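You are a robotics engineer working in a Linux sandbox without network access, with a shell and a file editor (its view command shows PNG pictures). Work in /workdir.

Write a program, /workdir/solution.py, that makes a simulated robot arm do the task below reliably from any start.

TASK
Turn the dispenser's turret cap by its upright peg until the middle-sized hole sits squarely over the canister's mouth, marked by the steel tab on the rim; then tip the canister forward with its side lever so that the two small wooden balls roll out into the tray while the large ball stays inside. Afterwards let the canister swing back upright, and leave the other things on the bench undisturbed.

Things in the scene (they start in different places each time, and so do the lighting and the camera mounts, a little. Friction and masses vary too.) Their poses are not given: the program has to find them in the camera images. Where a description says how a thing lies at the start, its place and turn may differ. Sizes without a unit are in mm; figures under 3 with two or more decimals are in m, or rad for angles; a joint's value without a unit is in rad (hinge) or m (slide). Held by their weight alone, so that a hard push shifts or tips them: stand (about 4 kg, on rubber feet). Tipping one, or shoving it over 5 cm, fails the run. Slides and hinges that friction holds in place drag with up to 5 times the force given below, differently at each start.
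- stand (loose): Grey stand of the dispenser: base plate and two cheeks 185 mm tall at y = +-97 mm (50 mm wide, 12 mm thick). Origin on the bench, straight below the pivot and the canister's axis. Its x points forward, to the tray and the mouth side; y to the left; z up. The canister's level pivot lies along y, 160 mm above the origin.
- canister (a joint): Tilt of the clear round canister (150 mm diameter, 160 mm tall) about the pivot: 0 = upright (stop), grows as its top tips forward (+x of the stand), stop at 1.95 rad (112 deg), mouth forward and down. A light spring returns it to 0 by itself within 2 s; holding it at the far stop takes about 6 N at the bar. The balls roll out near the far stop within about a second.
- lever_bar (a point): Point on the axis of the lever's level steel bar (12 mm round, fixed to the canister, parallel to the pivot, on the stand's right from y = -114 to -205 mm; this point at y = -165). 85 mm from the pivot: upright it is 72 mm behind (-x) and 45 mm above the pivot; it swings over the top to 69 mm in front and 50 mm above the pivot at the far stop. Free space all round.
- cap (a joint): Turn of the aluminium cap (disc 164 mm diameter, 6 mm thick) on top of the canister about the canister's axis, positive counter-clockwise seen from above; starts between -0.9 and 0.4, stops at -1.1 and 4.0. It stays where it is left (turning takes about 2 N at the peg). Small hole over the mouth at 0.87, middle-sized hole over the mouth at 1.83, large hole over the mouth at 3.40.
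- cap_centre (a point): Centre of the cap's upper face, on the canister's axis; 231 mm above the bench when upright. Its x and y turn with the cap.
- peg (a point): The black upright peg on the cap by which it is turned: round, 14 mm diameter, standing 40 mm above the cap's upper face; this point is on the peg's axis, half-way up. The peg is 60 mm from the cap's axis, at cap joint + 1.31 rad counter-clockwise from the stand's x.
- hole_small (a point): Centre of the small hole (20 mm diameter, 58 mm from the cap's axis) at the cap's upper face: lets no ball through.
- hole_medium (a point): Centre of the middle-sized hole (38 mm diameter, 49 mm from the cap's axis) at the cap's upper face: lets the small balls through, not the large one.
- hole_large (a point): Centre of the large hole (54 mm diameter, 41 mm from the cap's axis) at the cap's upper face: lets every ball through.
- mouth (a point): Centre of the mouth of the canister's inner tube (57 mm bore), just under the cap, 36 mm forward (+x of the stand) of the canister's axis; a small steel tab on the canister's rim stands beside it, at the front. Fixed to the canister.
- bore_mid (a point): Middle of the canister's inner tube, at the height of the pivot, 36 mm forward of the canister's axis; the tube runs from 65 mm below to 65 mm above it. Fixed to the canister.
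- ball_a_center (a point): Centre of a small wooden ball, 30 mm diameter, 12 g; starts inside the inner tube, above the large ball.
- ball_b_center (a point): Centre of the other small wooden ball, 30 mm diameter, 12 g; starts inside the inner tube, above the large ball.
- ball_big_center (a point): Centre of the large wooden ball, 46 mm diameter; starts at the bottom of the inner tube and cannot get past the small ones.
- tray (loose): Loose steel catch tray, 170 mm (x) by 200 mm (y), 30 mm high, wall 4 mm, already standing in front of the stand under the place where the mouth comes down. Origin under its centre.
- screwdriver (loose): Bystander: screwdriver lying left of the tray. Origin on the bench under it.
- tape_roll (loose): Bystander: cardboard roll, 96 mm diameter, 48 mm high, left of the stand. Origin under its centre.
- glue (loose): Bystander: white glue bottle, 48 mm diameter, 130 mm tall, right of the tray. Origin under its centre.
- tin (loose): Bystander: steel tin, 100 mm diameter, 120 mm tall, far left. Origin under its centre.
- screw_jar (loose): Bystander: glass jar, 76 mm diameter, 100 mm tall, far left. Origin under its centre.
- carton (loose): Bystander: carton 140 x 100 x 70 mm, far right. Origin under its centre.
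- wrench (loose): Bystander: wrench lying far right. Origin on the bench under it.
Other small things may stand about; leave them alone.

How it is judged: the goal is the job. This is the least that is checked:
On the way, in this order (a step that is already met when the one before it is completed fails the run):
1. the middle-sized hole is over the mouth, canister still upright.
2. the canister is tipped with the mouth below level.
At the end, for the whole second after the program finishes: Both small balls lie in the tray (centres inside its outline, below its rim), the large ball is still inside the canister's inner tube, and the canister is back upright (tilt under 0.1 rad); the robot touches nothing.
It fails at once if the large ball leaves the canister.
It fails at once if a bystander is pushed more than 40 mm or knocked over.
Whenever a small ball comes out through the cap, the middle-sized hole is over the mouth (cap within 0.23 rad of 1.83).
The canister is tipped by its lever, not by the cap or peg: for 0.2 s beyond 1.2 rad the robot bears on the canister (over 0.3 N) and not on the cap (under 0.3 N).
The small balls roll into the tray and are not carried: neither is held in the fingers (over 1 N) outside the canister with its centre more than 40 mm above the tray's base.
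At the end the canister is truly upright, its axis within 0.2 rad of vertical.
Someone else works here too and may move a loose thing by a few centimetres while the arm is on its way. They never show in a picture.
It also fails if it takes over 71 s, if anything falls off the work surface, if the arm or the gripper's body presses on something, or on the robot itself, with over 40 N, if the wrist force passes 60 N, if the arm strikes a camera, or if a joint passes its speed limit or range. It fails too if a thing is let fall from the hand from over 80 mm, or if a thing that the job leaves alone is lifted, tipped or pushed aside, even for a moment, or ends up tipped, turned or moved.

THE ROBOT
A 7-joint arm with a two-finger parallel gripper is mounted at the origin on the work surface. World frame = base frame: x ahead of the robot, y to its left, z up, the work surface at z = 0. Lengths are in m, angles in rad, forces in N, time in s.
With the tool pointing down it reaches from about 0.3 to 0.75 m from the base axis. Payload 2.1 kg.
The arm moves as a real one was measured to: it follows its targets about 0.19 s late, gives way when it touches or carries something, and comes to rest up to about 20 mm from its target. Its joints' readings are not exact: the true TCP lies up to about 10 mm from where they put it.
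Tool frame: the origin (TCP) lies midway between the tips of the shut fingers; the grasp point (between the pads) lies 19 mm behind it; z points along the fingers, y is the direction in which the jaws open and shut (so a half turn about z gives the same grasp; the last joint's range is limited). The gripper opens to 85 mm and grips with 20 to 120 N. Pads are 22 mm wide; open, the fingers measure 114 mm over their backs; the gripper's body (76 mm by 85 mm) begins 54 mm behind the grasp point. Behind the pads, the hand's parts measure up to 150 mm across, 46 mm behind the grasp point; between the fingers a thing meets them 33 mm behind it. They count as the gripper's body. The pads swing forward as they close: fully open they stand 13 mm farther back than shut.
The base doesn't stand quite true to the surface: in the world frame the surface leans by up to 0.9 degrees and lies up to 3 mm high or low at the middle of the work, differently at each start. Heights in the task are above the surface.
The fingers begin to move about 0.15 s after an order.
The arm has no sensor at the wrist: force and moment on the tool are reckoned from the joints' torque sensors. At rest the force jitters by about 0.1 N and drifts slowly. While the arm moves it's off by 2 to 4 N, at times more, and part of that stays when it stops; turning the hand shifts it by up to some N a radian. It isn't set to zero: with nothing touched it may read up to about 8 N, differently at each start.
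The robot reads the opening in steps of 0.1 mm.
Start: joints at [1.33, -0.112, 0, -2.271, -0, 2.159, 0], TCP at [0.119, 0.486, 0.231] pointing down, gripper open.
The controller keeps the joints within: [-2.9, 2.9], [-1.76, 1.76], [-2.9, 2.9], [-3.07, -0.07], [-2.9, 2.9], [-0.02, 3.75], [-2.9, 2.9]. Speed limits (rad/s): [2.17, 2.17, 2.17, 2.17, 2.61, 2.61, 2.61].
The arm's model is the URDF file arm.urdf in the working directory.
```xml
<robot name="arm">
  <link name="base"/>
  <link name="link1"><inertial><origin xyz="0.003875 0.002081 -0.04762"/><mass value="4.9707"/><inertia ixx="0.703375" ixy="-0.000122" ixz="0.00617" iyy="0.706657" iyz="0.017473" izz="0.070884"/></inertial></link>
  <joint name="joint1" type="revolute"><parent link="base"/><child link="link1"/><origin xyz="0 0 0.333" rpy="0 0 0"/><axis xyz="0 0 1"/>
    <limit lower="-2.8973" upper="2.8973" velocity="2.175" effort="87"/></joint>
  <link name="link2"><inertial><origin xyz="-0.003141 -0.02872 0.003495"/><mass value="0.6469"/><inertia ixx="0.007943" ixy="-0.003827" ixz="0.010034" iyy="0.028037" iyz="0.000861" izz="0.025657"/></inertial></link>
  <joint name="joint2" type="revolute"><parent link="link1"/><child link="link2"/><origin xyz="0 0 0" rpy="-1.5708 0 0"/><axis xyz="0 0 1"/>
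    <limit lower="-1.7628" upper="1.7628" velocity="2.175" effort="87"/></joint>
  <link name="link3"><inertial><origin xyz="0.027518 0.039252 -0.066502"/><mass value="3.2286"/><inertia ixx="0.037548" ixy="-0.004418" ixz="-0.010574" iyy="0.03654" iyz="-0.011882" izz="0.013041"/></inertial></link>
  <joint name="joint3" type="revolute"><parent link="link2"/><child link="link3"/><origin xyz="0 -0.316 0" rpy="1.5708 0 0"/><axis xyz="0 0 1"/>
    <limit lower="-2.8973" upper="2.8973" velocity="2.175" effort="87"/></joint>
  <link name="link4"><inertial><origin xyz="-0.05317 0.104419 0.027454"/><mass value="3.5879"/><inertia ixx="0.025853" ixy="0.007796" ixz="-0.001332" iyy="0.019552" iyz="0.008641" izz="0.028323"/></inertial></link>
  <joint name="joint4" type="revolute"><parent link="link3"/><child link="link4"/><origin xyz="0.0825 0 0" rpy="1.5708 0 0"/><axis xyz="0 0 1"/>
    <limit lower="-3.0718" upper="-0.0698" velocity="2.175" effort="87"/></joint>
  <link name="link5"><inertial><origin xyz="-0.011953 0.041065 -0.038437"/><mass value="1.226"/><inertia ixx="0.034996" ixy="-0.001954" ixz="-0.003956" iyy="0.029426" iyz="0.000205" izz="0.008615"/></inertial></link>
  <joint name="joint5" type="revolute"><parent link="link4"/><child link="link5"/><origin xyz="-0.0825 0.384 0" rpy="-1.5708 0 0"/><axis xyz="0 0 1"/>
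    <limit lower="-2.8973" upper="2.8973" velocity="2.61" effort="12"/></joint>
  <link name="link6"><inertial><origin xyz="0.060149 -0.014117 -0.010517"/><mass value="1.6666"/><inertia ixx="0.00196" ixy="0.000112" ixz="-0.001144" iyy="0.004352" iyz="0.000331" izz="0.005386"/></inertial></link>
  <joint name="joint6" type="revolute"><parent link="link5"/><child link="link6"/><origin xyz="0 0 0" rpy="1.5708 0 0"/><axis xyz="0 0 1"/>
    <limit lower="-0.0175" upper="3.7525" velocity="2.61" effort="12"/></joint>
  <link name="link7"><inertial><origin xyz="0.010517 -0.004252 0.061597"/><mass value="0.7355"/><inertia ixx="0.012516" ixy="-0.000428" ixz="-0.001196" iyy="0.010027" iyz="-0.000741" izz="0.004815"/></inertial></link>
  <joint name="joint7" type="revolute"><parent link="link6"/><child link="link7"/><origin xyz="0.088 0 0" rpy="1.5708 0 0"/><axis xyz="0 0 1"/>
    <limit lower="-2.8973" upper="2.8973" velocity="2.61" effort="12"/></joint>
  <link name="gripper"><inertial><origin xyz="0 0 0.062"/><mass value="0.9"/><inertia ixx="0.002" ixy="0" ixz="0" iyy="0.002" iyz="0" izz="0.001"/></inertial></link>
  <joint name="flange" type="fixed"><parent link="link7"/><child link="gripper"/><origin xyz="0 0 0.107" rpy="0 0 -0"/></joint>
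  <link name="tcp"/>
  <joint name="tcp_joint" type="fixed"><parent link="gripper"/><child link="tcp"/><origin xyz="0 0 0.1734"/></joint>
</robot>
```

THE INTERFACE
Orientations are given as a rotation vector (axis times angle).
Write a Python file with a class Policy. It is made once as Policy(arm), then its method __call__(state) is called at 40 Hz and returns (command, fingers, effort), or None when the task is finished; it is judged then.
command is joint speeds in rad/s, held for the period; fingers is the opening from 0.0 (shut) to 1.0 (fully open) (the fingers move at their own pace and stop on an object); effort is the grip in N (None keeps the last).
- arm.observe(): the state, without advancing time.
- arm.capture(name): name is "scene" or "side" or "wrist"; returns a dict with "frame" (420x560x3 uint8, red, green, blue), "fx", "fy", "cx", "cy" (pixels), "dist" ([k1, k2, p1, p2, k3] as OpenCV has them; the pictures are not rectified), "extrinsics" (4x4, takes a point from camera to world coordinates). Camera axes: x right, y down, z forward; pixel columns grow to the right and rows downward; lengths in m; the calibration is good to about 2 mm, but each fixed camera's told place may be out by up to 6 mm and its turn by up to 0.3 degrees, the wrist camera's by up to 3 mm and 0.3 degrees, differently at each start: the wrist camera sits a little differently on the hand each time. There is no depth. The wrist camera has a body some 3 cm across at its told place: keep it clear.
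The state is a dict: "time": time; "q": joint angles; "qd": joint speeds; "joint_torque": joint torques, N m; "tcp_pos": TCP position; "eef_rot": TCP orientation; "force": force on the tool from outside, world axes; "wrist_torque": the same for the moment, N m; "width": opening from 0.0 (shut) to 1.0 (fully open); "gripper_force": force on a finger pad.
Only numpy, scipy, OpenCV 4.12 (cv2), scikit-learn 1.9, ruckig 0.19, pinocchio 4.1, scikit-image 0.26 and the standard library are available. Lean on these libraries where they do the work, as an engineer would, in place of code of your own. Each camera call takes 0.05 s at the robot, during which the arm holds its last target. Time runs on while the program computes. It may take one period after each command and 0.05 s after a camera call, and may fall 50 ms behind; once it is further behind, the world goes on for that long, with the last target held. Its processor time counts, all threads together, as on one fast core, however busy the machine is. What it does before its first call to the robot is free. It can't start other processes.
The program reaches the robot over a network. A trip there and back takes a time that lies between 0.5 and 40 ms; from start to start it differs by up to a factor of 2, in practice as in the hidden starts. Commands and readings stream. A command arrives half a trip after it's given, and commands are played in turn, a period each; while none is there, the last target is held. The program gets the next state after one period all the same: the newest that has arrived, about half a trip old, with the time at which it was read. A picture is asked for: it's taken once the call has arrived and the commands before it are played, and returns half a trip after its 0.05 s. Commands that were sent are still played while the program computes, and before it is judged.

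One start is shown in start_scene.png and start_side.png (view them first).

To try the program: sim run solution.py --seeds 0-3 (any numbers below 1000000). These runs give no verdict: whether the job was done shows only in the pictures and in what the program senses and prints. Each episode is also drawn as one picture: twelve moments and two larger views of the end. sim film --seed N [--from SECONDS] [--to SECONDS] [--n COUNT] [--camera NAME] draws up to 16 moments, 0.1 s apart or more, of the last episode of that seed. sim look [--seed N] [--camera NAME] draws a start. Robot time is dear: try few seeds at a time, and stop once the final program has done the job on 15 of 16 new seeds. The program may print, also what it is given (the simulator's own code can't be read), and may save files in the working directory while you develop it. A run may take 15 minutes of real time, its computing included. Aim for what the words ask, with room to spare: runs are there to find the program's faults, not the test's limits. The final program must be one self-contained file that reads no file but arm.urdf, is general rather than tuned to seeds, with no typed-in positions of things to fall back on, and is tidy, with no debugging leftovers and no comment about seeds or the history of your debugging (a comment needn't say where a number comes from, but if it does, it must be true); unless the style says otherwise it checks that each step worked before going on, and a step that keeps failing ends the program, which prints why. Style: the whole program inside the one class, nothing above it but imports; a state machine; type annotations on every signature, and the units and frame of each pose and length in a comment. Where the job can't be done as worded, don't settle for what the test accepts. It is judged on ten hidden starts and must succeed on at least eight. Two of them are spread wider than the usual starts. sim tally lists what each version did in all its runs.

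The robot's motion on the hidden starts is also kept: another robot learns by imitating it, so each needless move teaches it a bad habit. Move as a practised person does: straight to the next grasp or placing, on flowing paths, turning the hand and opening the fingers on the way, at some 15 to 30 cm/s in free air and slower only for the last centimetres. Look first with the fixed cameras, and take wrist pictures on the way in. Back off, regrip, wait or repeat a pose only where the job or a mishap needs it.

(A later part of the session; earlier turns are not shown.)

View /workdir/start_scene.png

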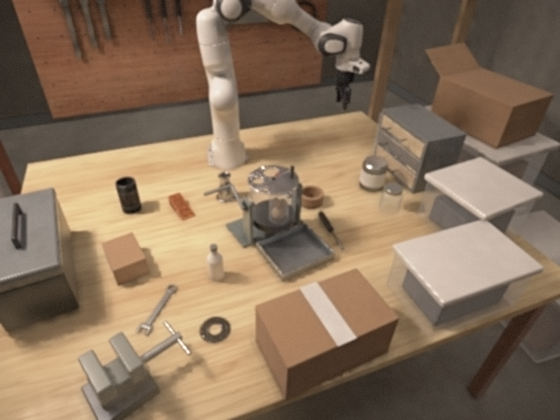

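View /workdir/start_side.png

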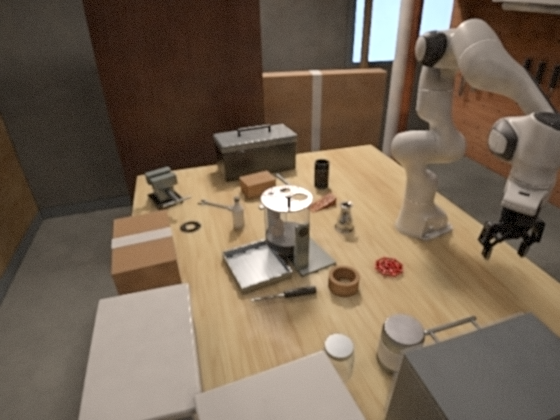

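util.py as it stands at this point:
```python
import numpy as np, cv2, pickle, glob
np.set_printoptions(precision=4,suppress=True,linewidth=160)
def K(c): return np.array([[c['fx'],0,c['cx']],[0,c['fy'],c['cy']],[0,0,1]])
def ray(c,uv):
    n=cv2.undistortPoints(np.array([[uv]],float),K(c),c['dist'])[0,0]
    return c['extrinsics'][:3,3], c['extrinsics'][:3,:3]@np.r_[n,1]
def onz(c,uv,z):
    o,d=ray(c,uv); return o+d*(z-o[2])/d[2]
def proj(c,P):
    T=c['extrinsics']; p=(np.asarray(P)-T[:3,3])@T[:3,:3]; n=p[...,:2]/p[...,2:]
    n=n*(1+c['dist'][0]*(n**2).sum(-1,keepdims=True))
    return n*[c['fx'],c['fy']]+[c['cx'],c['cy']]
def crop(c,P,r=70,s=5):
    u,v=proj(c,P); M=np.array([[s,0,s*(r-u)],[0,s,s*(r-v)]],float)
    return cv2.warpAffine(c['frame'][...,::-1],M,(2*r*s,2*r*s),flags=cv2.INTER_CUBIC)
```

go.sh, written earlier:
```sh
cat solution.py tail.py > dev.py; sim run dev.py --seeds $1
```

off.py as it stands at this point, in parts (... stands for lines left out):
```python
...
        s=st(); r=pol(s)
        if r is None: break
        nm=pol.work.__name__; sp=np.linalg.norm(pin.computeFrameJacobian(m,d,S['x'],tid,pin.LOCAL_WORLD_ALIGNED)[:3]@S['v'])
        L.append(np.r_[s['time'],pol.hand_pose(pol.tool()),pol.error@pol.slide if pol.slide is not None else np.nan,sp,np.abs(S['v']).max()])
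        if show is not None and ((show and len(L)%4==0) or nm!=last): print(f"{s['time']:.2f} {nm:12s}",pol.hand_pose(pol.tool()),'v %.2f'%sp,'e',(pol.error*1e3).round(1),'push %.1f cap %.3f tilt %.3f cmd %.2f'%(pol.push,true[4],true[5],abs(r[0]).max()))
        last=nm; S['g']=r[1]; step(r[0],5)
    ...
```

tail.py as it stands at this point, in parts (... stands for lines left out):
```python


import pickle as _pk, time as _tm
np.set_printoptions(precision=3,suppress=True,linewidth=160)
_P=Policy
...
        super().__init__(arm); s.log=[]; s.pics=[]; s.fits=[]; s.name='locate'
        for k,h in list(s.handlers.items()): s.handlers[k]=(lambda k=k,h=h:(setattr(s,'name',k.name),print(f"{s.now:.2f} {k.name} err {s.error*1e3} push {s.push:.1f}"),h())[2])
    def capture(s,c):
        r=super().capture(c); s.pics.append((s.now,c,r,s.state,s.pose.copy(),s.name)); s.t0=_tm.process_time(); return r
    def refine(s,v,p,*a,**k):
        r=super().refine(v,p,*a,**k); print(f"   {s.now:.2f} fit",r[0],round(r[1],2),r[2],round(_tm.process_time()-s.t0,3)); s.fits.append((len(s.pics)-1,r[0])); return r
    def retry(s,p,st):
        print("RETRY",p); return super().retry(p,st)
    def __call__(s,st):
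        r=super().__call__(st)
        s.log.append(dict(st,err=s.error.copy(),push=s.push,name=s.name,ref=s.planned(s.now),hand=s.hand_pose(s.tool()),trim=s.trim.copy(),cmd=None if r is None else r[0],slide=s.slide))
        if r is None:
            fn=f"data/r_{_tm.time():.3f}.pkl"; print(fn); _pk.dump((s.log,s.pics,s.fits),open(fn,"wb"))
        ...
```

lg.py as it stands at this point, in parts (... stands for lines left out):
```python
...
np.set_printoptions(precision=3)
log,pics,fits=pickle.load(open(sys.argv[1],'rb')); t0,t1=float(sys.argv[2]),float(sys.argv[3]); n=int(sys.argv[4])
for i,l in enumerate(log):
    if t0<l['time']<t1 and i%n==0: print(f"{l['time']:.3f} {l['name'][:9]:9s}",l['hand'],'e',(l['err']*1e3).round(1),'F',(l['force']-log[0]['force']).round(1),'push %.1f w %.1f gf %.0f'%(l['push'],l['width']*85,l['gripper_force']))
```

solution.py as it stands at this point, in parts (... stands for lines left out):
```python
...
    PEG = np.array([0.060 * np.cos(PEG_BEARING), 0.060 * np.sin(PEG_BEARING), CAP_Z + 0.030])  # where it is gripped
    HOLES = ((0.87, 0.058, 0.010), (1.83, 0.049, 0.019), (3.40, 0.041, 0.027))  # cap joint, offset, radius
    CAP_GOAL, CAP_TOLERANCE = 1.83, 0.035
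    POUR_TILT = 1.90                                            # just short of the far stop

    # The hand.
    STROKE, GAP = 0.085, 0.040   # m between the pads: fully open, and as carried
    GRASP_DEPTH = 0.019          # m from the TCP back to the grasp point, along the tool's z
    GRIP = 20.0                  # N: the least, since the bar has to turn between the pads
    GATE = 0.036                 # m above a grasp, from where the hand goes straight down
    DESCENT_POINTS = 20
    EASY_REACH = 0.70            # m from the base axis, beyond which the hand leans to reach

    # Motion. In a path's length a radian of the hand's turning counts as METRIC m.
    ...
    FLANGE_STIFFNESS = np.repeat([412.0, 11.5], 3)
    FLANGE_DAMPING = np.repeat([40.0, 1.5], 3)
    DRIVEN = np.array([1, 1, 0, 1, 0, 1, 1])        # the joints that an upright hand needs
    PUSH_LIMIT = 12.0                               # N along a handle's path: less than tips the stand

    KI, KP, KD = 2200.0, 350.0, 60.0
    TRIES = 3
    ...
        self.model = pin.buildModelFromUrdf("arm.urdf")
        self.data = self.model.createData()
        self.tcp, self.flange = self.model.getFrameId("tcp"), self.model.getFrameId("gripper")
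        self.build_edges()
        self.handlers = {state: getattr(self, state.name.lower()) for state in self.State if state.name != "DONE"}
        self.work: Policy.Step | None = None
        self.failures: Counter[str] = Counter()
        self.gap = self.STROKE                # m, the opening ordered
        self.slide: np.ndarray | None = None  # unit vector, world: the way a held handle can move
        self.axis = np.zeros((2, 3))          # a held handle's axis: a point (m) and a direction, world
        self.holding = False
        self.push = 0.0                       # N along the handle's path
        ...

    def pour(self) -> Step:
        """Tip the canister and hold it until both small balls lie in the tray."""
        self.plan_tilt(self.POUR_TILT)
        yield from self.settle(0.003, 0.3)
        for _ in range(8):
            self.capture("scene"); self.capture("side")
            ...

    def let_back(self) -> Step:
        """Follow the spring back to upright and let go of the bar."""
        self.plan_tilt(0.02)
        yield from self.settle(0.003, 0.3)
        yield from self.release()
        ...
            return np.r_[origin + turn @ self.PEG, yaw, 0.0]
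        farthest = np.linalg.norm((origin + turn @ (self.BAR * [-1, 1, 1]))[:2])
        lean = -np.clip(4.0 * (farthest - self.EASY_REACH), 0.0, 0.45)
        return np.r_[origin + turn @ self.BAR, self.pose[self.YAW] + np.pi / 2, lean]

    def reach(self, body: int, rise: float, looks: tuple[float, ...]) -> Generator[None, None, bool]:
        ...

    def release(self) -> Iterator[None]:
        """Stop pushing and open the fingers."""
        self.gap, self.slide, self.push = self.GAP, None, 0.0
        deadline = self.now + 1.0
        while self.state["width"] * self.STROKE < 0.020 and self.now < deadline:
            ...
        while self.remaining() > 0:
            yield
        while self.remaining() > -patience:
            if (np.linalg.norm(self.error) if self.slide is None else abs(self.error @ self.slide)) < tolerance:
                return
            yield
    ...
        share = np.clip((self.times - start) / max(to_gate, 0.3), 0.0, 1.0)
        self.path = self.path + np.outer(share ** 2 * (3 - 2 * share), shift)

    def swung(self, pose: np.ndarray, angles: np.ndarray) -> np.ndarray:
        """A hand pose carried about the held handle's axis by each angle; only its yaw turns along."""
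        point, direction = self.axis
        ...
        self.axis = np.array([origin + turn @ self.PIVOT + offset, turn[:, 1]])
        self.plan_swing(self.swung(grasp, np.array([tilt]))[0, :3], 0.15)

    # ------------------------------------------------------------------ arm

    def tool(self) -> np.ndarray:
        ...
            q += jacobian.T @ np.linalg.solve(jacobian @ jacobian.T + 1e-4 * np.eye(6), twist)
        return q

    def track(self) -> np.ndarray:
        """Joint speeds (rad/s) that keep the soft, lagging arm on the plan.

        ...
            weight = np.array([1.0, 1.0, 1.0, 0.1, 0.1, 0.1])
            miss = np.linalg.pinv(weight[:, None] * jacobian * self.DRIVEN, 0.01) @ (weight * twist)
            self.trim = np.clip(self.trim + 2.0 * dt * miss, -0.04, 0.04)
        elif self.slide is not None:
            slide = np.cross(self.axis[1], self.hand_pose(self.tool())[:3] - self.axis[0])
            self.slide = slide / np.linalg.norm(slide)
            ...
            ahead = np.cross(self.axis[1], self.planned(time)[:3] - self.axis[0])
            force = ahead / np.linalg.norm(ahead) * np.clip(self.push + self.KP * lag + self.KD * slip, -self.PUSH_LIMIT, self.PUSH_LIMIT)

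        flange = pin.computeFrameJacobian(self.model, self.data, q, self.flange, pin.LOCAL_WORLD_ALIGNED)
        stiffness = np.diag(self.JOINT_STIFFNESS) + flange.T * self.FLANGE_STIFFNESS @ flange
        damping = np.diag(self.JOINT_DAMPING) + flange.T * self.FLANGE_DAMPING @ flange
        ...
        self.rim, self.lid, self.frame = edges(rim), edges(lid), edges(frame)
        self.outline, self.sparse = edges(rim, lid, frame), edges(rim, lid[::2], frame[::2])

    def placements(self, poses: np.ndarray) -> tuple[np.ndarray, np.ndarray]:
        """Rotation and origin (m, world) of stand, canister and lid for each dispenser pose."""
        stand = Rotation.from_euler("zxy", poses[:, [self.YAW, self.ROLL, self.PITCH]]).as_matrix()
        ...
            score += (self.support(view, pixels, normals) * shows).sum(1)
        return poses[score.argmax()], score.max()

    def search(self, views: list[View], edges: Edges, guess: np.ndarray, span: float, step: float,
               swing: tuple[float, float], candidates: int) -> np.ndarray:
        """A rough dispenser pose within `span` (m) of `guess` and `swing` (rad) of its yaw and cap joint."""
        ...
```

```bash
cd /workdir; python - <<'E'
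s=open('solution.py').read()
def rep(a,b):
    global s
    assert s.count(a)==1,a
    s=s.replace(a,b)
rep("POUR_TILT = 1.90 ","POUR_TILT = 1.88 ")
rep("    GRIP = 20.0                  # N: the least, since the bar has to turn between the pads\n",
"""    GRIP = 20.0                  # N
    BAR_GAP = 0.015              # m between the pads on the lever: a squeezed bar drags enough to tip the stand
    BAR_DEPTH = 0.007            # m that the bar starts behind the grasp point: it rolls towards the tips
""")
rep("    PUSH_LIMIT = 12.0                               # N along a handle's path: less than tips the stand\n",
"    PEG_PUSH, BAR_PUSH = 12.0, 8.0                  # N, the most along a handle's path\n")
rep("np.r_[origin + turn @ self.BAR, self","np.r_[origin + turn @ self.BAR - [0, 0, self.BAR_DEPTH], self")
a=s.index("    def swung("); b=s.index("    # ------------------------------------------------------------------ arm")
s=s[:a]+'''    def plan_swing(self, poses: np.ndarray, angle: float, speed: float) -> None:
        """Follow hand poses along a handle's arc of `angle` (rad) at up to `speed` (m/s), easing into its end."""
        share = np.linspace(0, 1, len(poses))
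        poses = poses + np.outer(1 - share, self.handover()[0] - poses[0])
        self.plan(poses, speed * np.clip(0.2 + 2.0 * abs(angle) * (1 - share), 0.0, 1.0))
        self.pushing = True

    def plan_turn(self, hand: np.ndarray) -> None:
        """Plan the rest of the cap's turn; `hand` is the hand pose that goes with the present dispenser pose."""
        self.seen_from = hand
        self.axis = np.array([self.pose[:3], [0.0, 0.0, 1.0]])
        start, _ = self.handover()
        spoke = complex(*(hand - self.pose[:5])[:2])  # m, world x + iy, from the cap's axis
        ahead = np.angle(complex(*(start - self.pose[:5])[:2]) / spoke)
        angles = np.linspace(ahead, self.CAP_GOAL - self.pose[self.CAP], 80)
        spokes = spoke * np.exp(1j * angles)
        poses = np.tile(start, (len(angles), 1))
        poses[:, :2] = self.pose[:2] + np.c_[spokes.real, spokes.imag]
        poses[:, 3] += angles - ahead
        self.plan_swing(poses, angles[-1] - ahead, 0.17)

    def plan_tilt(self, start: float, end: float) -> None:
        """Plan the lever's swing between two tilts (rad), with the bar rolling on the rear pad."""
        turn = self.placements(self.pose[None])[0][0, self.STAND]
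        forward, left = turn[:, 0], turn[:, 1]
        upright = self.grasp(self.CANISTER)
        play = (self.BAR_GAP - self.BAR_DIAMETER) / 2
        upright[:3] += forward * ((self.gripped - upright)[:3] @ forward + play)  # the shut jaws have found the bar
        spoke = turn @ ((self.BAR - self.PIVOT) * [1, 0, 1])  # m, world, from the pivot to the bar
        self.axis = np.array([upright[:3] - spoke, left])
        tilts = np.linspace(start, end, 80)
        poses = np.tile(upright, (len(tilts), 1))
        poses[:, :3] += Rotation.from_rotvec(np.outer(tilts, left)).apply(spoke) - spoke
        poses[:, :3] -= np.outer(tilts * self.BAR_DIAMETER / 2, self.tool()[:3, 2])
        self.plan_swing(poses, end - start, 0.13)

'''+s[b:]
rep("""        self.plan_tilt(self.POUR_TILT)
        yield from self.settle(0.003, 0.3)""","""        self.gap = self.BAR_GAP
        self.plan_tilt(0.0, self.POUR_TILT)
        yield from self.settle(0.003, 0.3)""")
rep("self.plan_tilt(0.02)","self.plan_tilt(self.POUR_TILT, 0.0)")
rep("""        self.slide: np.ndarray | None = None  # unit vector, world: the way a held handle can move
""","""        self.pushing = False
        self.lag = 0.0                        # m behind the plan along a held handle's path
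""")
rep("self.gap, self.slide, self.push = self.GAP, None, 0.0","self.gap, self.pushing, self.push = self.GAP, False, 0.0")
rep("(np.linalg.norm(self.error) if self.slide is None else abs(self.error @ self.slide))","(abs(self.lag) if self.pushing else np.linalg.norm(self.error))")
a=s.index("        elif self.slide is not None:"); b=s.index("        flange = pin.computeFrameJacobian")
s=s[:a]+'''        elif self.pushing:
            force = self.handle_force(time, jacobian[:3] @ self.state["qd"], dt)

'''+s[b:]
rep("    def track(self)",'''    def handle_force(self, time: float, velocity: np.ndarray, dt: float) -> np.ndarray:
        """The force (N, world) along the held handle's path at `time`; `velocity` is the hand's (m/s, world)."""
        here, ahead = (np.cross(self.axis[1], self.planned(t)[:3] - self.axis[0]) for t in (self.now, time))
        gauge = here / np.linalg.norm(here)
        if self.cap_set:  # the bar is free to slide along the pads, so only the motion across them counts
            across = self.tool()[:3, 1]
            gauge = across / np.copysign(max(abs(across @ gauge), 0.5), across @ gauge)
        planned_velocity = (self.planned(self.now + 0.02) - self.planned(self.now - 0.02))[:3] / 0.04
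        limit = self.BAR_PUSH if self.cap_set else self.PEG_PUSH
        self.lag = self.error @ gauge
        self.push = np.clip(self.push + self.KI * self.lag * dt, -limit, limit)
        total = self.push + self.KP * self.lag + self.KD * (planned_velocity - velocity) @ gauge
        return np.clip(total, -limit, limit) * ahead / np.linalg.norm(ahead)

    def track(self)''')
rep("        self.build_edges()\n","        self.build_edges()\n        self.warm_up()\n")
rep("    def placements(",'''    def warm_up(self) -> None:
        """Run the vision once on a dummy picture before the clock starts: first calls and fresh memory are slow."""
        for _ in range(2):
            np.ones(4_000_000)
        shot = {"frame": np.random.default_rng(0).integers(0, 255, (420, 560, 3), np.uint8), "dist": np.zeros(5),
                "fx": 300.0, "fy": 300.0, "cx": 280.0, "cy": 210.0, "extrinsics": np.diag([1.0, -1.0, -1.0, 1.0])}
        views = [self.prepare(shot, self.GAP) for _ in range(4)]
        pose = self.search(views[:2], self.rim, -0.3 * np.eye(8)[self.Z], 0.27, 0.006, (1.2, np.pi), 2)
        self.refine(views[:2], pose, 0.01)

    def placements(''')
open('solution.py','w').write(s)
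s=open('off.py').read()
rep("pol.error@pol.slide if pol.slide is not None else np.nan","pol.lag if pol.pushing else np.nan")
rep("        def search(s","        def warm_up(s): pass\n        def search(s")
open('off.py','w').write(s)
s=open('tail.py').read()
rep("slide=s.slide","lag=s.lag")
rep("s.t0=_tm.process_time()","s.t0=np.array(_os.times()[:2])")
rep("round(_tm.process_time()-s.t0,3)","np.array(_os.times()[:2])-s.t0")
rep("time as _tm","time as _tm, os as _os")
rep("r=super().refine(v,p,*a,**k); print","r=super().refine(v,p,*a,**k)\n        if not hasattr(s,'now'): return r\n        print")
open('tail.py','w').write(s)
E
sed -i "s/'push %.1f w/'lag %.1f push %.1f w/; s/%(l\['push'\]/%(l['lag']*1e3,l['push']/" lg.py
cat > pour.py <<'E'
from util import *
import sys
log,pics,fits=pickle.load(open(sys.argv[1],'rb')); P=pics[-1][4][:3]+[.06,0,-.14]
ims=[crop(p[2],P,55,3) for p in pics if p[1]!='wrist']
ims+=[ims[0]*0]*20
cv2.imwrite(sys.argv[2],np.vstack([np.hstack(ims[a:b:2]) for a,b in ((0,10),(1,10),(10,20),(11,20))]))
E
python -c "
from off import *
run([.53,.05,.231,.1,-.3,0,0,0],4,.06,None)"; bash go.sh 1; f=$(ls data/r_* | tail -1); python lg.py $f 4 15 3; python pour.py $f pics/t0.png
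```

View /workdir/pics/t0.png

```text
Done.
T 14.180000000000817 max speed 0.3029870870157533 1.668136850888839 lag rms mm 1.3113241999506067 [ 1.8372 -0.0013]
seed 1: ran (15.78 s, 0.41 s of it while the program computed)
  peaks (forces smoothed over 0.04 s; joint_speed as a share of its limit): {'wrist_N': 10.52, 'joint_speed': 0.66}
  printed:
       0.00 fit [ 0.482  0.076  0.228  0.149 -0.179  0.017 -0.018  0.014] 0.85 276 [0.21 0.  ]
    0.23 REACH_PEG err [ 0.031  0.109 -0.   ] push 0.0
       2.11 fit [ 0.492  0.072  0.239  0.145 -0.243 -0.006  0.002 -0.004] 0.99 123 [0.07 0.  ]
       2.48 fit [ 0.49   0.07   0.236  0.147 -0.241 -0.004 -0.003 -0.006] 0.98 144 [0.05 0.  ]
    3.49 TURN_CAP err [ 0.324 -0.017 -0.049] push 0.0
       4.79 fit [ 0.49   0.074  0.237  0.154  1.228 -0.008 -0.011 -0.003] 0.96 108 [0.04 0.  ]
       5.49 fit [ 0.489  0.075  0.237  0.15   1.871 -0.006 -0.02  -0.008] 0.92 98 [0.05 0.  ]
       5.89 fit [ 0.489  0.076  0.236  0.151  1.832 -0.008 -0.019 -0.006] 0.94 101 [0.05 0.  ]
    6.17 REACH_LEVER err [ 0.099 -0.645 -0.943] push 0.0
       6.54 fit [ 0.489  0.076  0.237  0.147  1.828 -0.005 -0.005 -0.005] 0.96 116 [0.06 0.  ]
    8.02 POUR err [ 0.262  0.774 -0.116] push 0.0
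    11.08 LET_BACK err [0.301 0.542 2.464] push 8.0
    13.13 FINISH err [ 1.226 -1.146 -0.43 ] push 0.0
    Done.
    data/r_1799216631.167.pkl
seed 1 drawn, picture: /workdir/pics/film_18_1.png
1 run
4.067 TURN_CAP  [0.491 0.134 0.267 0.029 0.002] e [-4.2 -3.8 -0.6] F [ 1.   6.  -1.8] lag 4.4 push 2.3 w 12.1 gf 23
4.142 TURN_CAP  [0.484 0.134 0.267 0.141 0.002] e [-3.4 -4.6 -0.5] F [ 2.   6.1 -1.5] lag 4.1 push 3.0 w 12.1 gf 23
4.217 TURN_CAP  [0.477 0.133 0.267 0.254 0.001] e [-2.5 -5.2 -0.6] F [ 1.5  6.3 -2.6] lag 3.8 push 3.7 w 12.1 gf 23
4.292 TURN_CAP  [0.47  0.131 0.267 0.366 0.001] e [-1.7 -5.7 -0.6] F [ 1.6  8.4 -0.5] lag 3.7 push 4.3 w 12.1 gf 23
4.367 TURN_CAP  [0.463 0.129 0.267 0.478 0.001] e [-0.9 -6.2 -0.6] F [ 1.7  7.1 -1.8] lag 3.7 push 4.9 w 12.1 gf 23
4.442 TURN_CAP  [0.457 0.126 0.267 0.59  0.002] e [-0.1 -6.3 -0.6] F [ 2.8  7.  -1.4] lag 3.7 push 5.5 w 12.1 gf 23
4.517 TURN_CAP  [0.451 0.122 0.267 0.701 0.002] e [ 0.6 -6.4 -0.7] F [ 3.1  7.9 -1.1] lag 3.7 push 6.1 w 12.1 gf 23
4.592 TURN_CAP  [0.446 0.117 0.267 0.812 0.002] e [ 1.3 -6.3 -0.7] F [ 2.3  9.6 -0.1] lag 3.7 push 6.7 w 12.1 gf 23
4.667 TURN_CAP  [0.441 0.112 0.267 0.923 0.002] e [ 1.9 -6.1 -0.7] F [ 2.2 11.   0.4] lag 3.7 push 7.3 w 12.1 gf 23
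4.742 TURN_CAP  [0.437 0.106 0.267 1.034 0.002] e [ 2.5 -5.7 -0.8] F [ 2.  11.3  1.6] lag 3.7 push 7.9 w 12.1 gf 23
4.867 TURN_CAP  [0.431 0.095 0.267 1.217 0.002] e [ 3.4 -3.9 -0.8] F [1.1 9.5 2.8] lag 2.8 push 8.6 w 12.1 gf 23
4.942 TURN_CAP  [0.429 0.087 0.267 1.309 0.001] e [ 3.8 -2.9 -0.9] F [2.  9.6 0.9] lag 2.2 push 9.0 w 12.1 gf 23
5.017 TURN_CAP  [0.427 0.081 0.267 1.407 0.001] e [ 3.5 -2.1 -0.9] F [ 1.4 10.   2.3] lag 1.8 push 9.3 w 12.1 gf 23
5.092 TURN_CAP  [0.427 0.075 0.267 1.487 0.   ] e [ 2.8 -0.2 -0.9] F [ 0.4 10.8  2.1] lag 0.1 push 9.5 w 12.1 gf 23
5.167 TURN_CAP  [ 0.427  0.071  0.267  1.54  -0.   ] e [ 2.1  1.1 -1. ] F [ 1.  11.1  2.7] lag -1.0 push 9.3 w 12.1 gf 23
5.242 TURN_CAP  [ 0.427  0.068  0.267  1.581 -0.   ] e [ 1.4  1.1 -1. ] F [-0.2 11.6  3.1] lag -1.0 push 9.2 w 12.1 gf 23
5.317 TURN_CAP  [ 0.428  0.066  0.267  1.613 -0.   ] e [ 0.8  0.9 -1. ] F [-1.  11.6  3.7] lag -0.8 push 9.0 w 12.1 gf 23
5.392 TURN_CAP  [ 0.428  0.065  0.267  1.638 -0.   ] e [ 0.4  0.9 -1. ] F [-1.3 10.8  4. ] lag -0.8 push 8.9 w 12.1 gf 23
5.467 TURN_CAP  [ 0.428  0.064  0.267  1.651 -0.   ] e [ 0.2  1.  -1. ] F [-1.8  9.6  4.3] lag -1.0 push 8.8 w 12.1 gf 23
5.592 TURN_CAP  [ 0.428  0.064  0.267  1.652 -0.   ] e [ 0.2  1.  -1. ] F [-1.8  9.7  4.4] lag -0.9 push -9.0 w 12.1 gf 23
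5.667 TURN_CAP  [ 0.428  0.065  0.267  1.653 -0.   ] e [ 0.4 -0.4 -1. ] F [ 0.7 -6.5  4. ] lag 0.4 push -9.0 w 12.1 gf 23
5.742 TURN_CAP  [ 0.428  0.067  0.267  1.643 -0.   ] e [ 0.5 -1.3 -1. ] F [ 0.8 -7.   4.4] lag 1.4 push -8.8 w 12.1 gf 23
5.817 TURN_CAP  [ 0.428  0.067  0.267  1.625 -0.   ] e [ 0.1 -0.7 -1. ] F [ 1.2 -6.6  3.5] lag 0.7 push -8.6 w 12.1 gf 23
5.892 TURN_CAP  [ 0.428  0.068  0.267  1.615 -0.   ] e [ 0.1 -1.2 -1. ] F [ 1.1 -6.3  3.1] lag 0.8 push 0.0 w 12.1 gf 23
6.017 TURN_CAP  [ 0.427  0.068  0.267  1.615 -0.   ] e [ 0.2 -1.2 -1. ] F [ 0.9 -6.1  3.2] lag 0.8 push 0.0 w 12.1 gf 23
6.092 TURN_CAP  [ 0.428  0.067  0.267  1.614 -0.   ] e [ 0.1 -0.7 -1. ] F [0.  1.6 3.3] lag 0.8 push 0.0 w 12.1 gf 23
6.167 REACH_LEV [0.428 0.067 0.267 1.615 0.   ] e [ 0.1 -0.7 -0.9] F [0.4 1.4 1.1] lag 0.8 push 0.0 w 21.6 gf 0
6.242 REACH_LEV [0.428 0.067 0.267 1.615 0.   ] e [ 0.1 -0.6 -0.9] F [0.3 1.5 1.2] lag 0.8 push 0.0 w 32.7 gf 0
6.317 REACH_LEV [0.428 0.067 0.267 1.614 0.   ] e [ 0.1 -0.6 -0.9] F [0.1 1.8 1. ] lag 0.8 push 0.0 w 39.9 gf 0
6.392 REACH_LEV [0.428 0.066 0.267 1.616 0.   ] e [ 0.1 -1.  -0.3] F [-0.4  2.3  1.4] lag 0.8 push 0.0 w 40.0 gf 0
6.467 REACH_LEV [0.428 0.062 0.267 1.62  0.003] e [ 0.7 -1.   1.2] F [0.8 2.9 0. ] lag 0.8 push 0.0 w 40.0 gf 0
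6.542 REACH_LEV [0.428 0.047 0.269 1.629 0.009] e [ 2.1 -0.7  3.7] F [ 1.8  3.3 -0.5] lag 0.8 push 0.0 w 40.0 gf 0
6.667 REACH_LEV [0.429 0.034 0.272 1.637 0.01 ] e [1.9 0.  3.9] F [1.6 2.6 0.9] lag 0.8 push 0.0 w 40.0 gf 0
6.742 REACH_LEV [0.431 0.017 0.276 1.646 0.009] e [ 1.5 -0.3  3.5] F [1.2 2.6 0.1] lag 0.8 push 0.0 w 40.0 gf 0
6.817 REACH_LEV [ 0.433 -0.002  0.28   1.659  0.008] e [ 1.3 -0.7  2.7] F [ 1.8  4.1 -0.1] lag 0.8 push 0.0 w 40.0 gf 0
6.892 REACH_LEV [ 0.435 -0.024  0.282  1.674  0.005] e [ 0.8 -0.9  1.5] F [1.8 2.1 0.4] lag 0.8 push 0.0 w 40.0 gf 0
6.967 REACH_LEV [ 0.437 -0.047  0.282  1.689  0.004] e [ 0.5 -0.7  0.6] F [3.1 1.8 1.5] lag 0.8 push 0.0 w 40.0 gf 0
7.042 REACH_LEV [ 0.44  -0.067  0.279  1.703  0.002] e [-0.   0.2 -0.1] F [2.6 0.2 0.2] lag 0.8 push 0.0 w 40.0 gf 0
7.117 REACH_LEV [ 0.441 -0.083  0.272  1.713  0.001] e [-0.4  1.1 -0.4] F [0.6 0.  1. ] lag 0.8 push 0.0 w 40.0 gf 0
7.192 REACH_LEV [ 0.442 -0.094  0.262  1.719 -0.001] e [-0.8  1.8 -0.7] F [ 1.  -0.2  0.4] lag 0.8 push 0.0 w 40.0 gf 0
7.267 REACH_LEV [ 0.443 -0.099  0.252  1.721 -0.001] e [-1.1  1.9 -1.3] F [ 0.7 -0.3 -0.3] lag 0.8 push 0.0 w 40.0 gf 0
7.342 REACH_LEV [ 0.443 -0.1    0.242  1.721 -0.003] e [-1.3  1.8 -1. ] F [1.  1.8 0.3] lag 0.8 push 0.0 w 40.0 gf 0
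7.417 REACH_LEV [ 0.443 -0.1    0.234  1.721 -0.003] e [-0.9  1.6 -0.2] F [0.2 1.  0.6] lag 0.8 push 0.0 w 40.0 gf 0
7.492 REACH_LEV [ 0.442 -0.1    0.227  1.721 -0.002] e [-0.3  1.5  0.1] F [-0.3  2.1  0.6] lag 0.8 push 0.0 w 40.0 gf 0
7.567 REACH_LEV [ 0.442 -0.1    0.22   1.721 -0.002] e [0.2 1.4 0.1] F [0.1 2.  0.7] lag 0.8 push 0.0 w 40.0 gf 0
7.642 REACH_LEV [ 0.442 -0.1    0.214  1.721 -0.002] e [ 0.3  1.3 -0.2] F [1.8 1.4 0.3] lag 0.8 push 0.0 w 40.0 gf 0
7.717 REACH_LEV [ 0.442 -0.1    0.208  1.72  -0.002] e [ 0.3  1.3 -0.6] F [1.9 1.8 0.1] lag 0.8 push 0.0 w 40.0 gf 0
7.792 REACH_LEV [ 0.442 -0.1    0.205  1.721 -0.003] e [ 0.2  1.3 -0.2] F [2.4 1.6 0.7] lag 0.8 push 0.0 w 40.0 gf 0
7.867 REACH_LEV [ 0.442 -0.099  0.204  1.721 -0.003] e [ 0.3  1.  -0.1] F [2.5 1.6 1.1] lag 0.8 push 0.0 w 37.6 gf 0
7.942 REACH_LEV [ 0.442 -0.099  0.204  1.721 -0.003] e [ 0.3  0.9 -0.1] F [2.3 1.4 1.1] lag 0.8 push 0.0 w 26.8 gf 0
8.017 POUR      [ 0.441 -0.099  0.204  1.721 -0.001] e [ 0.7  0.7 -0. ] F [-6.8 -2.9 10.1] lag 1.6 push 0.1 w 15.6 gf 5
8.092 POUR      [ 0.439 -0.1    0.204  1.719  0.007] e [ 3.5  1.2 -0.2] F [-0.3  2.8  2.2] lag 7.1 push 1.1 w 11.1 gf 22
8.167 POUR      [ 0.44  -0.1    0.206  1.72   0.004] e [ 2.2  1.1 -1.6] F [-3.7  2.7  2.3] lag 4.5 push 2.0 w 11.1 gf 22
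8.242 POUR      [ 0.442 -0.099  0.208  1.722  0.001] e [ 1.1  1.  -2.6] F [0.3 1.7 0.3] lag 2.3 push 2.5 w 14.9 gf 1
8.317 POUR      [ 0.444 -0.099  0.211  1.72   0.001] e [ 1.5  0.9 -2. ] F [-0.8  0.4 -1.3] lag 2.8 push 2.9 w 15.0 gf 1
8.392 POUR      [ 0.447 -0.098  0.216  1.717 -0.001] e [ 2.1  1.  -0.8] F [-4.1  0.  -1.1] lag 3.5 push 3.4 w 15.0 gf 2
8.467 POUR      [ 0.454 -0.097  0.224  1.715 -0.003] e [ 2.   1.1 -1. ] F [-4.  -0.1 -1. ] lag 2.9 push 4.0 w 15.0 gf 2
8.542 POUR      [ 0.462 -0.096  0.231  1.713 -0.006] e [ 1.2  1.  -1.7] F [-2.7 -0.5 -1.3] lag 1.7 push 4.3 w 15.0 gf 2
8.617 POUR      [ 0.469 -0.095  0.237  1.713 -0.006] e [ 1.2  1.1 -1.5] F [-3.7 -0.  -0.8] lag 1.5 push 4.5 w 15.0 gf 2
8.692 POUR      [ 0.477 -0.094  0.241  1.712 -0.004] e [ 1.6  1.2 -1.1] F [-5.3 -0.4  0.1] lag 1.9 push 4.8 w 15.0 gf 3
8.767 POUR      [ 0.487 -0.092  0.246  1.712 -0.005] e [ 1.1  1.1 -1.2] F [-3.9  0.7 -0.6] lag 1.3 push 5.1 w 15.0 gf 3
8.842 POUR      [ 0.496 -0.091  0.249  1.712 -0.006] e [ 0.6  1.1 -1.2] F [-4.5 -0.9  1.3] lag 0.8 push 5.2 w 15.0 gf 3
8.917 POUR      [ 0.505 -0.09   0.25   1.712 -0.004] e [ 1.1  1.2 -0.9] F [-6.2 -0.3  1.6] lag 1.3 push 5.4 w 15.0 gf 3
8.992 POUR      [ 0.515 -0.088  0.251  1.712 -0.004] e [ 1.1  1.1 -0.8] F [-5.7  0.3  0.2] lag 1.2 push 5.6 w 15.0 gf 3
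9.067 POUR      [ 0.525 -0.087  0.251  1.712 -0.004] e [ 0.8  1.1 -0.5] F [-4.3 -1.   1.5] lag 0.9 push 5.8 w 15.0 gf 3
9.142 POUR      [ 0.534 -0.085  0.249  1.712 -0.004] e [ 0.9  1.1 -0.3] F [-5.4 -1.4  3.1] lag 1.1 push 5.9 w 15.0 gf 3
9.217 POUR      [ 0.544 -0.084  0.247  1.712 -0.004] e [ 0.9  1.  -0.2] F [-5.3 -0.9  3.6] lag 1.1 push 6.1 w 15.0 gf 3
9.292 POUR      [ 0.552 -0.083  0.243  1.712 -0.002] e [ 1.3  1.1 -0.1] F [-5.3  1.4  3. ] lag 1.6 push 6.4 w 15.0 gf 3
9.367 POUR      [ 0.559 -0.082  0.239  1.713 -0.001] e [1.2 1.  0.1] F [-5.4  0.3  3. ] lag 1.6 push 6.6 w 15.0 gf 3
9.442 POUR      [ 0.565 -0.081  0.235  1.714 -0.002] e [0.7 0.9 0.7] F [-4.6 -0.4  2.9] lag 1.0 push 6.8 w 15.0 gf 3
9.517 POUR      [ 0.57  -0.08   0.232  1.715 -0.001] e [0.3 0.8 1.3] F [-3.8  0.4  3.5] lag 0.5 push 6.9 w 15.0 gf 3
9.592 POUR      [ 0.573 -0.08   0.229  1.717  0.   ] e [0.2 0.8 1.6] F [-4.   1.3  3.7] lag 0.5 push 7.0 w 15.0 gf 3
9.667 POUR      [ 0.575 -0.079  0.226  1.718  0.001] e [0.2 0.7 1.9] F [-3.4  1.1  3.9] lag 0.4 push 7.1 w 15.0 gf 3
9.742 POUR      [ 0.577 -0.079  0.225  1.719  0.002] e [0.1 0.7 2.2] F [-3.3  1.5  4.4] lag 0.3 push 7.1 w 15.0 gf 3
9.817 POUR      [ 0.578 -0.079  0.224  1.719  0.003] e [0.2 0.7 2.4] F [-3.   1.5  3.3] lag 0.4 push 7.2 w 15.0 gf 2
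9.992 POUR      [ 0.578 -0.079  0.223  1.72   0.003] e [0.3 0.6 2.5] F [-4.6  1.3  3.5] lag 0.6 push 7.3 w 15.0 gf 2
10.275 POUR      [ 0.578 -0.079  0.223  1.72   0.003] e [0.3 0.5 2.5] F [-4.5  1.3  3.4] lag 0.6 push 7.5 w 15.0 gf 3
10.450 POUR      [ 0.578 -0.079  0.223  1.72   0.003] e [0.3 0.6 2.5] F [-4.4  1.3  3.5] lag 0.6 push 7.6 w 15.0 gf 3
10.625 POUR      [ 0.578 -0.079  0.223  1.72   0.003] e [0.3 0.6 2.5] F [-4.5  1.2  3.5] lag 0.6 push 7.7 w 15.0 gf 3
10.908 POUR      [ 0.578 -0.079  0.223  1.72   0.003] e [0.3 0.6 2.5] F [-4.4  1.2  3.5] lag 0.5 push 7.9 w 15.0 gf 3
11.083 LET_BACK  [ 0.578 -0.079  0.223  1.72   0.003] e [0.3 0.5 2.5] F [-4.4  1.3  3.6] lag 0.5 push 8.0 w 15.0 gf 3
11.158 LET_BACK  [ 0.578 -0.079  0.223  1.72   0.003] e [0.3 0.6 2.5] F [-4.4  1.2  3.4] lag 0.6 push 8.0 w 15.0 gf 3
11.233 LET_BACK  [ 0.578 -0.079  0.223  1.72   0.003] e [0.3 0.5 2.5] F [-4.4  1.1  3.5] lag 0.6 push 8.0 w 15.0 gf 3
11.308 LET_BACK  [ 0.577 -0.079  0.224  1.72   0.003] e [-0.5  0.4  3.3] F [-3.2  0.3  2.4] lag -0.6 push 7.9 w 15.0 gf 2
11.383 LET_BACK  [ 0.576 -0.079  0.225  1.719  0.001] e [-2.   0.1  4.4] F [-1.4  0.3  1.2] lag -2.6 push 7.6 w 15.0 gf 2
11.458 LET_BACK  [ 0.571 -0.08   0.23   1.717 -0.001] e [-3.9 -0.1  5.4] F [-0.6 -0.2  1. ] lag -4.8 push 7.0 w 15.0 gf 2
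11.533 LET_BACK  [ 0.564 -0.081  0.235  1.715 -0.002] e [-5.  -0.1  5. ] F [ 0.3 -0.5  0.2] lag -5.7 push 6.0 w 15.0 gf 1
11.608 LET_BACK  [ 0.556 -0.082  0.241  1.715 -0.001] e [-5.  -0.   3.7] F [-0.9  0.8 -1.4] lag -5.4 push 5.1 w 15.0 gf 2
11.683 LET_BACK  [ 0.547 -0.083  0.245  1.715 -0.002] e [-5.   0.   2.6] F [-1.  -0.7 -1.7] lag -5.2 push 4.3 w 15.0 gf 1
11.758 LET_BACK  [ 0.537 -0.085  0.248  1.715 -0.003] e [-4.8  0.1  1.6] F [-0.   0.8 -2.6] lag -4.8 push 3.4 w 15.0 gf 1
11.833 LET_BACK  [ 0.527 -0.086  0.25   1.715 -0.002] e [-4.3  0.2  0.6] F [-0.8 -0.9 -1.3] lag -4.2 push 2.7 w 15.0 gf 1
11.908 LET_BACK  [ 0.517 -0.088  0.25   1.715 -0.003] e [-4.   0.3 -0.2] F [ 0.5 -0.1 -1.7] lag -3.9 push 2.0 w 15.0 gf 1
11.983 LET_BACK  [ 0.507 -0.089  0.25   1.715 -0.003] e [-3.7  0.3 -0.9] F [ 1.   0.  -0.2] lag -3.6 push 1.4 w 15.0 gf 0
12.058 LET_BACK  [ 0.497 -0.091  0.248  1.715 -0.002] e [-3.   0.3 -1.5] F [ 0.8 -0.4  0.5] lag -3.0 push 0.9 w 15.0 gf 1
12.133 LET_BACK  [ 0.488 -0.092  0.245  1.715 -0.002] e [-2.5  0.4 -2. ] F [1.  0.1 0.3] lag -2.5 push 0.4 w 15.0 gf 0
12.208 LET_BACK  [ 0.479 -0.094  0.241  1.715 -0.002] e [-2.1  0.4 -2.5] F [1.5 0.9 0.7] lag -2.3 push 0.1 w 15.0 gf 0
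12.283 LET_BACK  [ 0.47  -0.094  0.236  1.715 -0.001] e [-1.6  0.2 -2.7] F [0.5 1.5 1.6] lag -1.8 push -0.3 w 15.0 gf 0
12.358 LET_BACK  [ 0.462 -0.095  0.23   1.715  0.   ] e [-1.2 -0.2 -2.5] F [0.5 0.6 0.9] lag -1.5 push -0.5 w 15.0 gf 0
12.433 LET_BACK  [ 0.456 -0.096  0.224  1.715  0.001] e [-0.4 -0.6 -1.8] F [-0.2  0.5  2. ] lag -0.7 push -0.7 w 15.0 gf 0
12.508 LET_BACK  [ 0.452 -0.096  0.218  1.714  0.002] e [ 0.2 -1.  -0.8] F [-0.1  1.6  2.6] lag 0.2 push -0.7 w 15.0 gf 0
12.583 LET_BACK  [ 0.448 -0.096  0.214  1.713  0.002] e [ 0.8 -1.1 -0.3] F [-0.6  1.8  2.6] lag 0.9 push -0.6 w 15.0 gf 1
12.658 LET_BACK  [ 0.445 -0.097  0.21   1.712  0.003] e [ 1.1 -1.  -0.1] F [-1.5  2.2  3. ] lag 1.5 push -0.4 w 15.0 gf 1
12.733 LET_BACK  [ 0.444 -0.097  0.208  1.71   0.003] e [ 1.2 -1.1 -0.1] F [-1.9  1.6  3.5] lag 1.8 push -0.1 w 15.0 gf 1
12.808 LET_BACK  [ 0.442 -0.097  0.206  1.709  0.004] e [ 1.3 -1.1 -0.1] F [-2.6  1.3  2.2] lag 2.0 push 0.2 w 15.0 gf 1
12.883 LET_BACK  [ 0.442 -0.097  0.205  1.709  0.004] e [ 1.4 -1.1 -0. ] F [-1.6  1.   1.9] lag 2.4 push 0.6 w 15.0 gf 1
12.958 LET_BACK  [ 0.441 -0.097  0.204  1.709  0.004] e [ 1.2 -1.1 -0.4] F [-1.1  1.   1.8] lag 2.3 push 0.0 w 15.0 gf 1
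13.033 LET_BACK  [ 0.441 -0.097  0.204  1.709  0.004] e [ 1.2 -1.1 -0.4] F [-1.1  0.9  1.7] lag 2.3 push 0.0 w 15.0 gf 1
13.108 LET_BACK  [ 0.441 -0.097  0.204  1.709  0.004] e [ 1.2 -1.1 -0.4] F [1.2 2.3 1.4] lag 2.3 push 0.0 w 17.4 gf 0
13.183 FINISH    [ 0.441 -0.097  0.204  1.709  0.004] e [ 1.2 -1.1 -0.4] F [0.9 2.5 1.4] lag 2.3 push 0.0 w 28.2 gf 0
13.258 FINISH    [ 0.441 -0.097  0.204  1.71   0.004] e [ 1.2 -1.1 -0.4] F [0.9 2.8 1.4] lag 2.3 push 0.0 w 38.9 gf 0
13.333 FINISH    [ 0.442 -0.097  0.205  1.713  0.004] e [ 1.2 -1.1 -0.1] F [0.9 2.7 0.6] lag 2.3 push 0.0 w 40.0 gf 0
13.408 FINISH    [ 0.442 -0.097  0.207  1.715  0.002] e [ 0.8 -1.1  1. ] F [0.8 1.9 0.2] lag 2.3 push 0.0 w 40.0 gf 0
13.483 FINISH    [ 0.442 -0.097  0.213  1.715  0.001] e [ 0.7 -1.   2. ] F [1.5 3.  0.1] lag 2.3 push 0.0 w 40.0 gf 0
13.558 FINISH    [ 0.442 -0.097  0.223  1.715  0.001] e [ 0.7 -1.   2.5] F [ 2.   2.1 -1.1] lag 2.3 push 0.0 w 40.0 gf 0
13.633 FINISH    [ 0.442 -0.097  0.236  1.715  0.001] e [ 0.7 -1.   2.7] F [ 1.4  1.3 -1.5] lag 2.3 push 0.0 w 40.0 gf 0
13.708 FINISH    [ 0.442 -0.097  0.251  1.715  0.001] e [ 0.9 -1.1  2.9] F [ 1.5  2.9 -0.2] lag 2.3 push 0.0 w 40.0 gf 0
13.783 FINISH    [ 0.441 -0.097  0.265  1.715  0.002] e [ 1.3 -1.2  1.8] F [ 1.9  2.1 -1.5] lag 2.3 push 0.0 w 40.0 gf 0
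13.858 FINISH    [ 0.441 -0.097  0.276  1.715  0.002] e [ 1.3 -1.2  0.4] F [ 1.3  3.  -0.7] lag 2.3 push 0.0 w 40.0 gf 0
13.933 FINISH    [ 0.442 -0.097  0.283  1.715  0.002] e [ 1.  -1.1 -0.7] F [ 0.8  2.7 -1.3] lag 2.3 push 0.0 w 40.0 gf 0
14.008 FINISH    [ 0.442 -0.097  0.286  1.715  0.001] e [ 0.5 -1.  -1.7] F [ 1.2  2.5 -0.7] lag 2.3 push 0.0 w 40.0 gf 0
```

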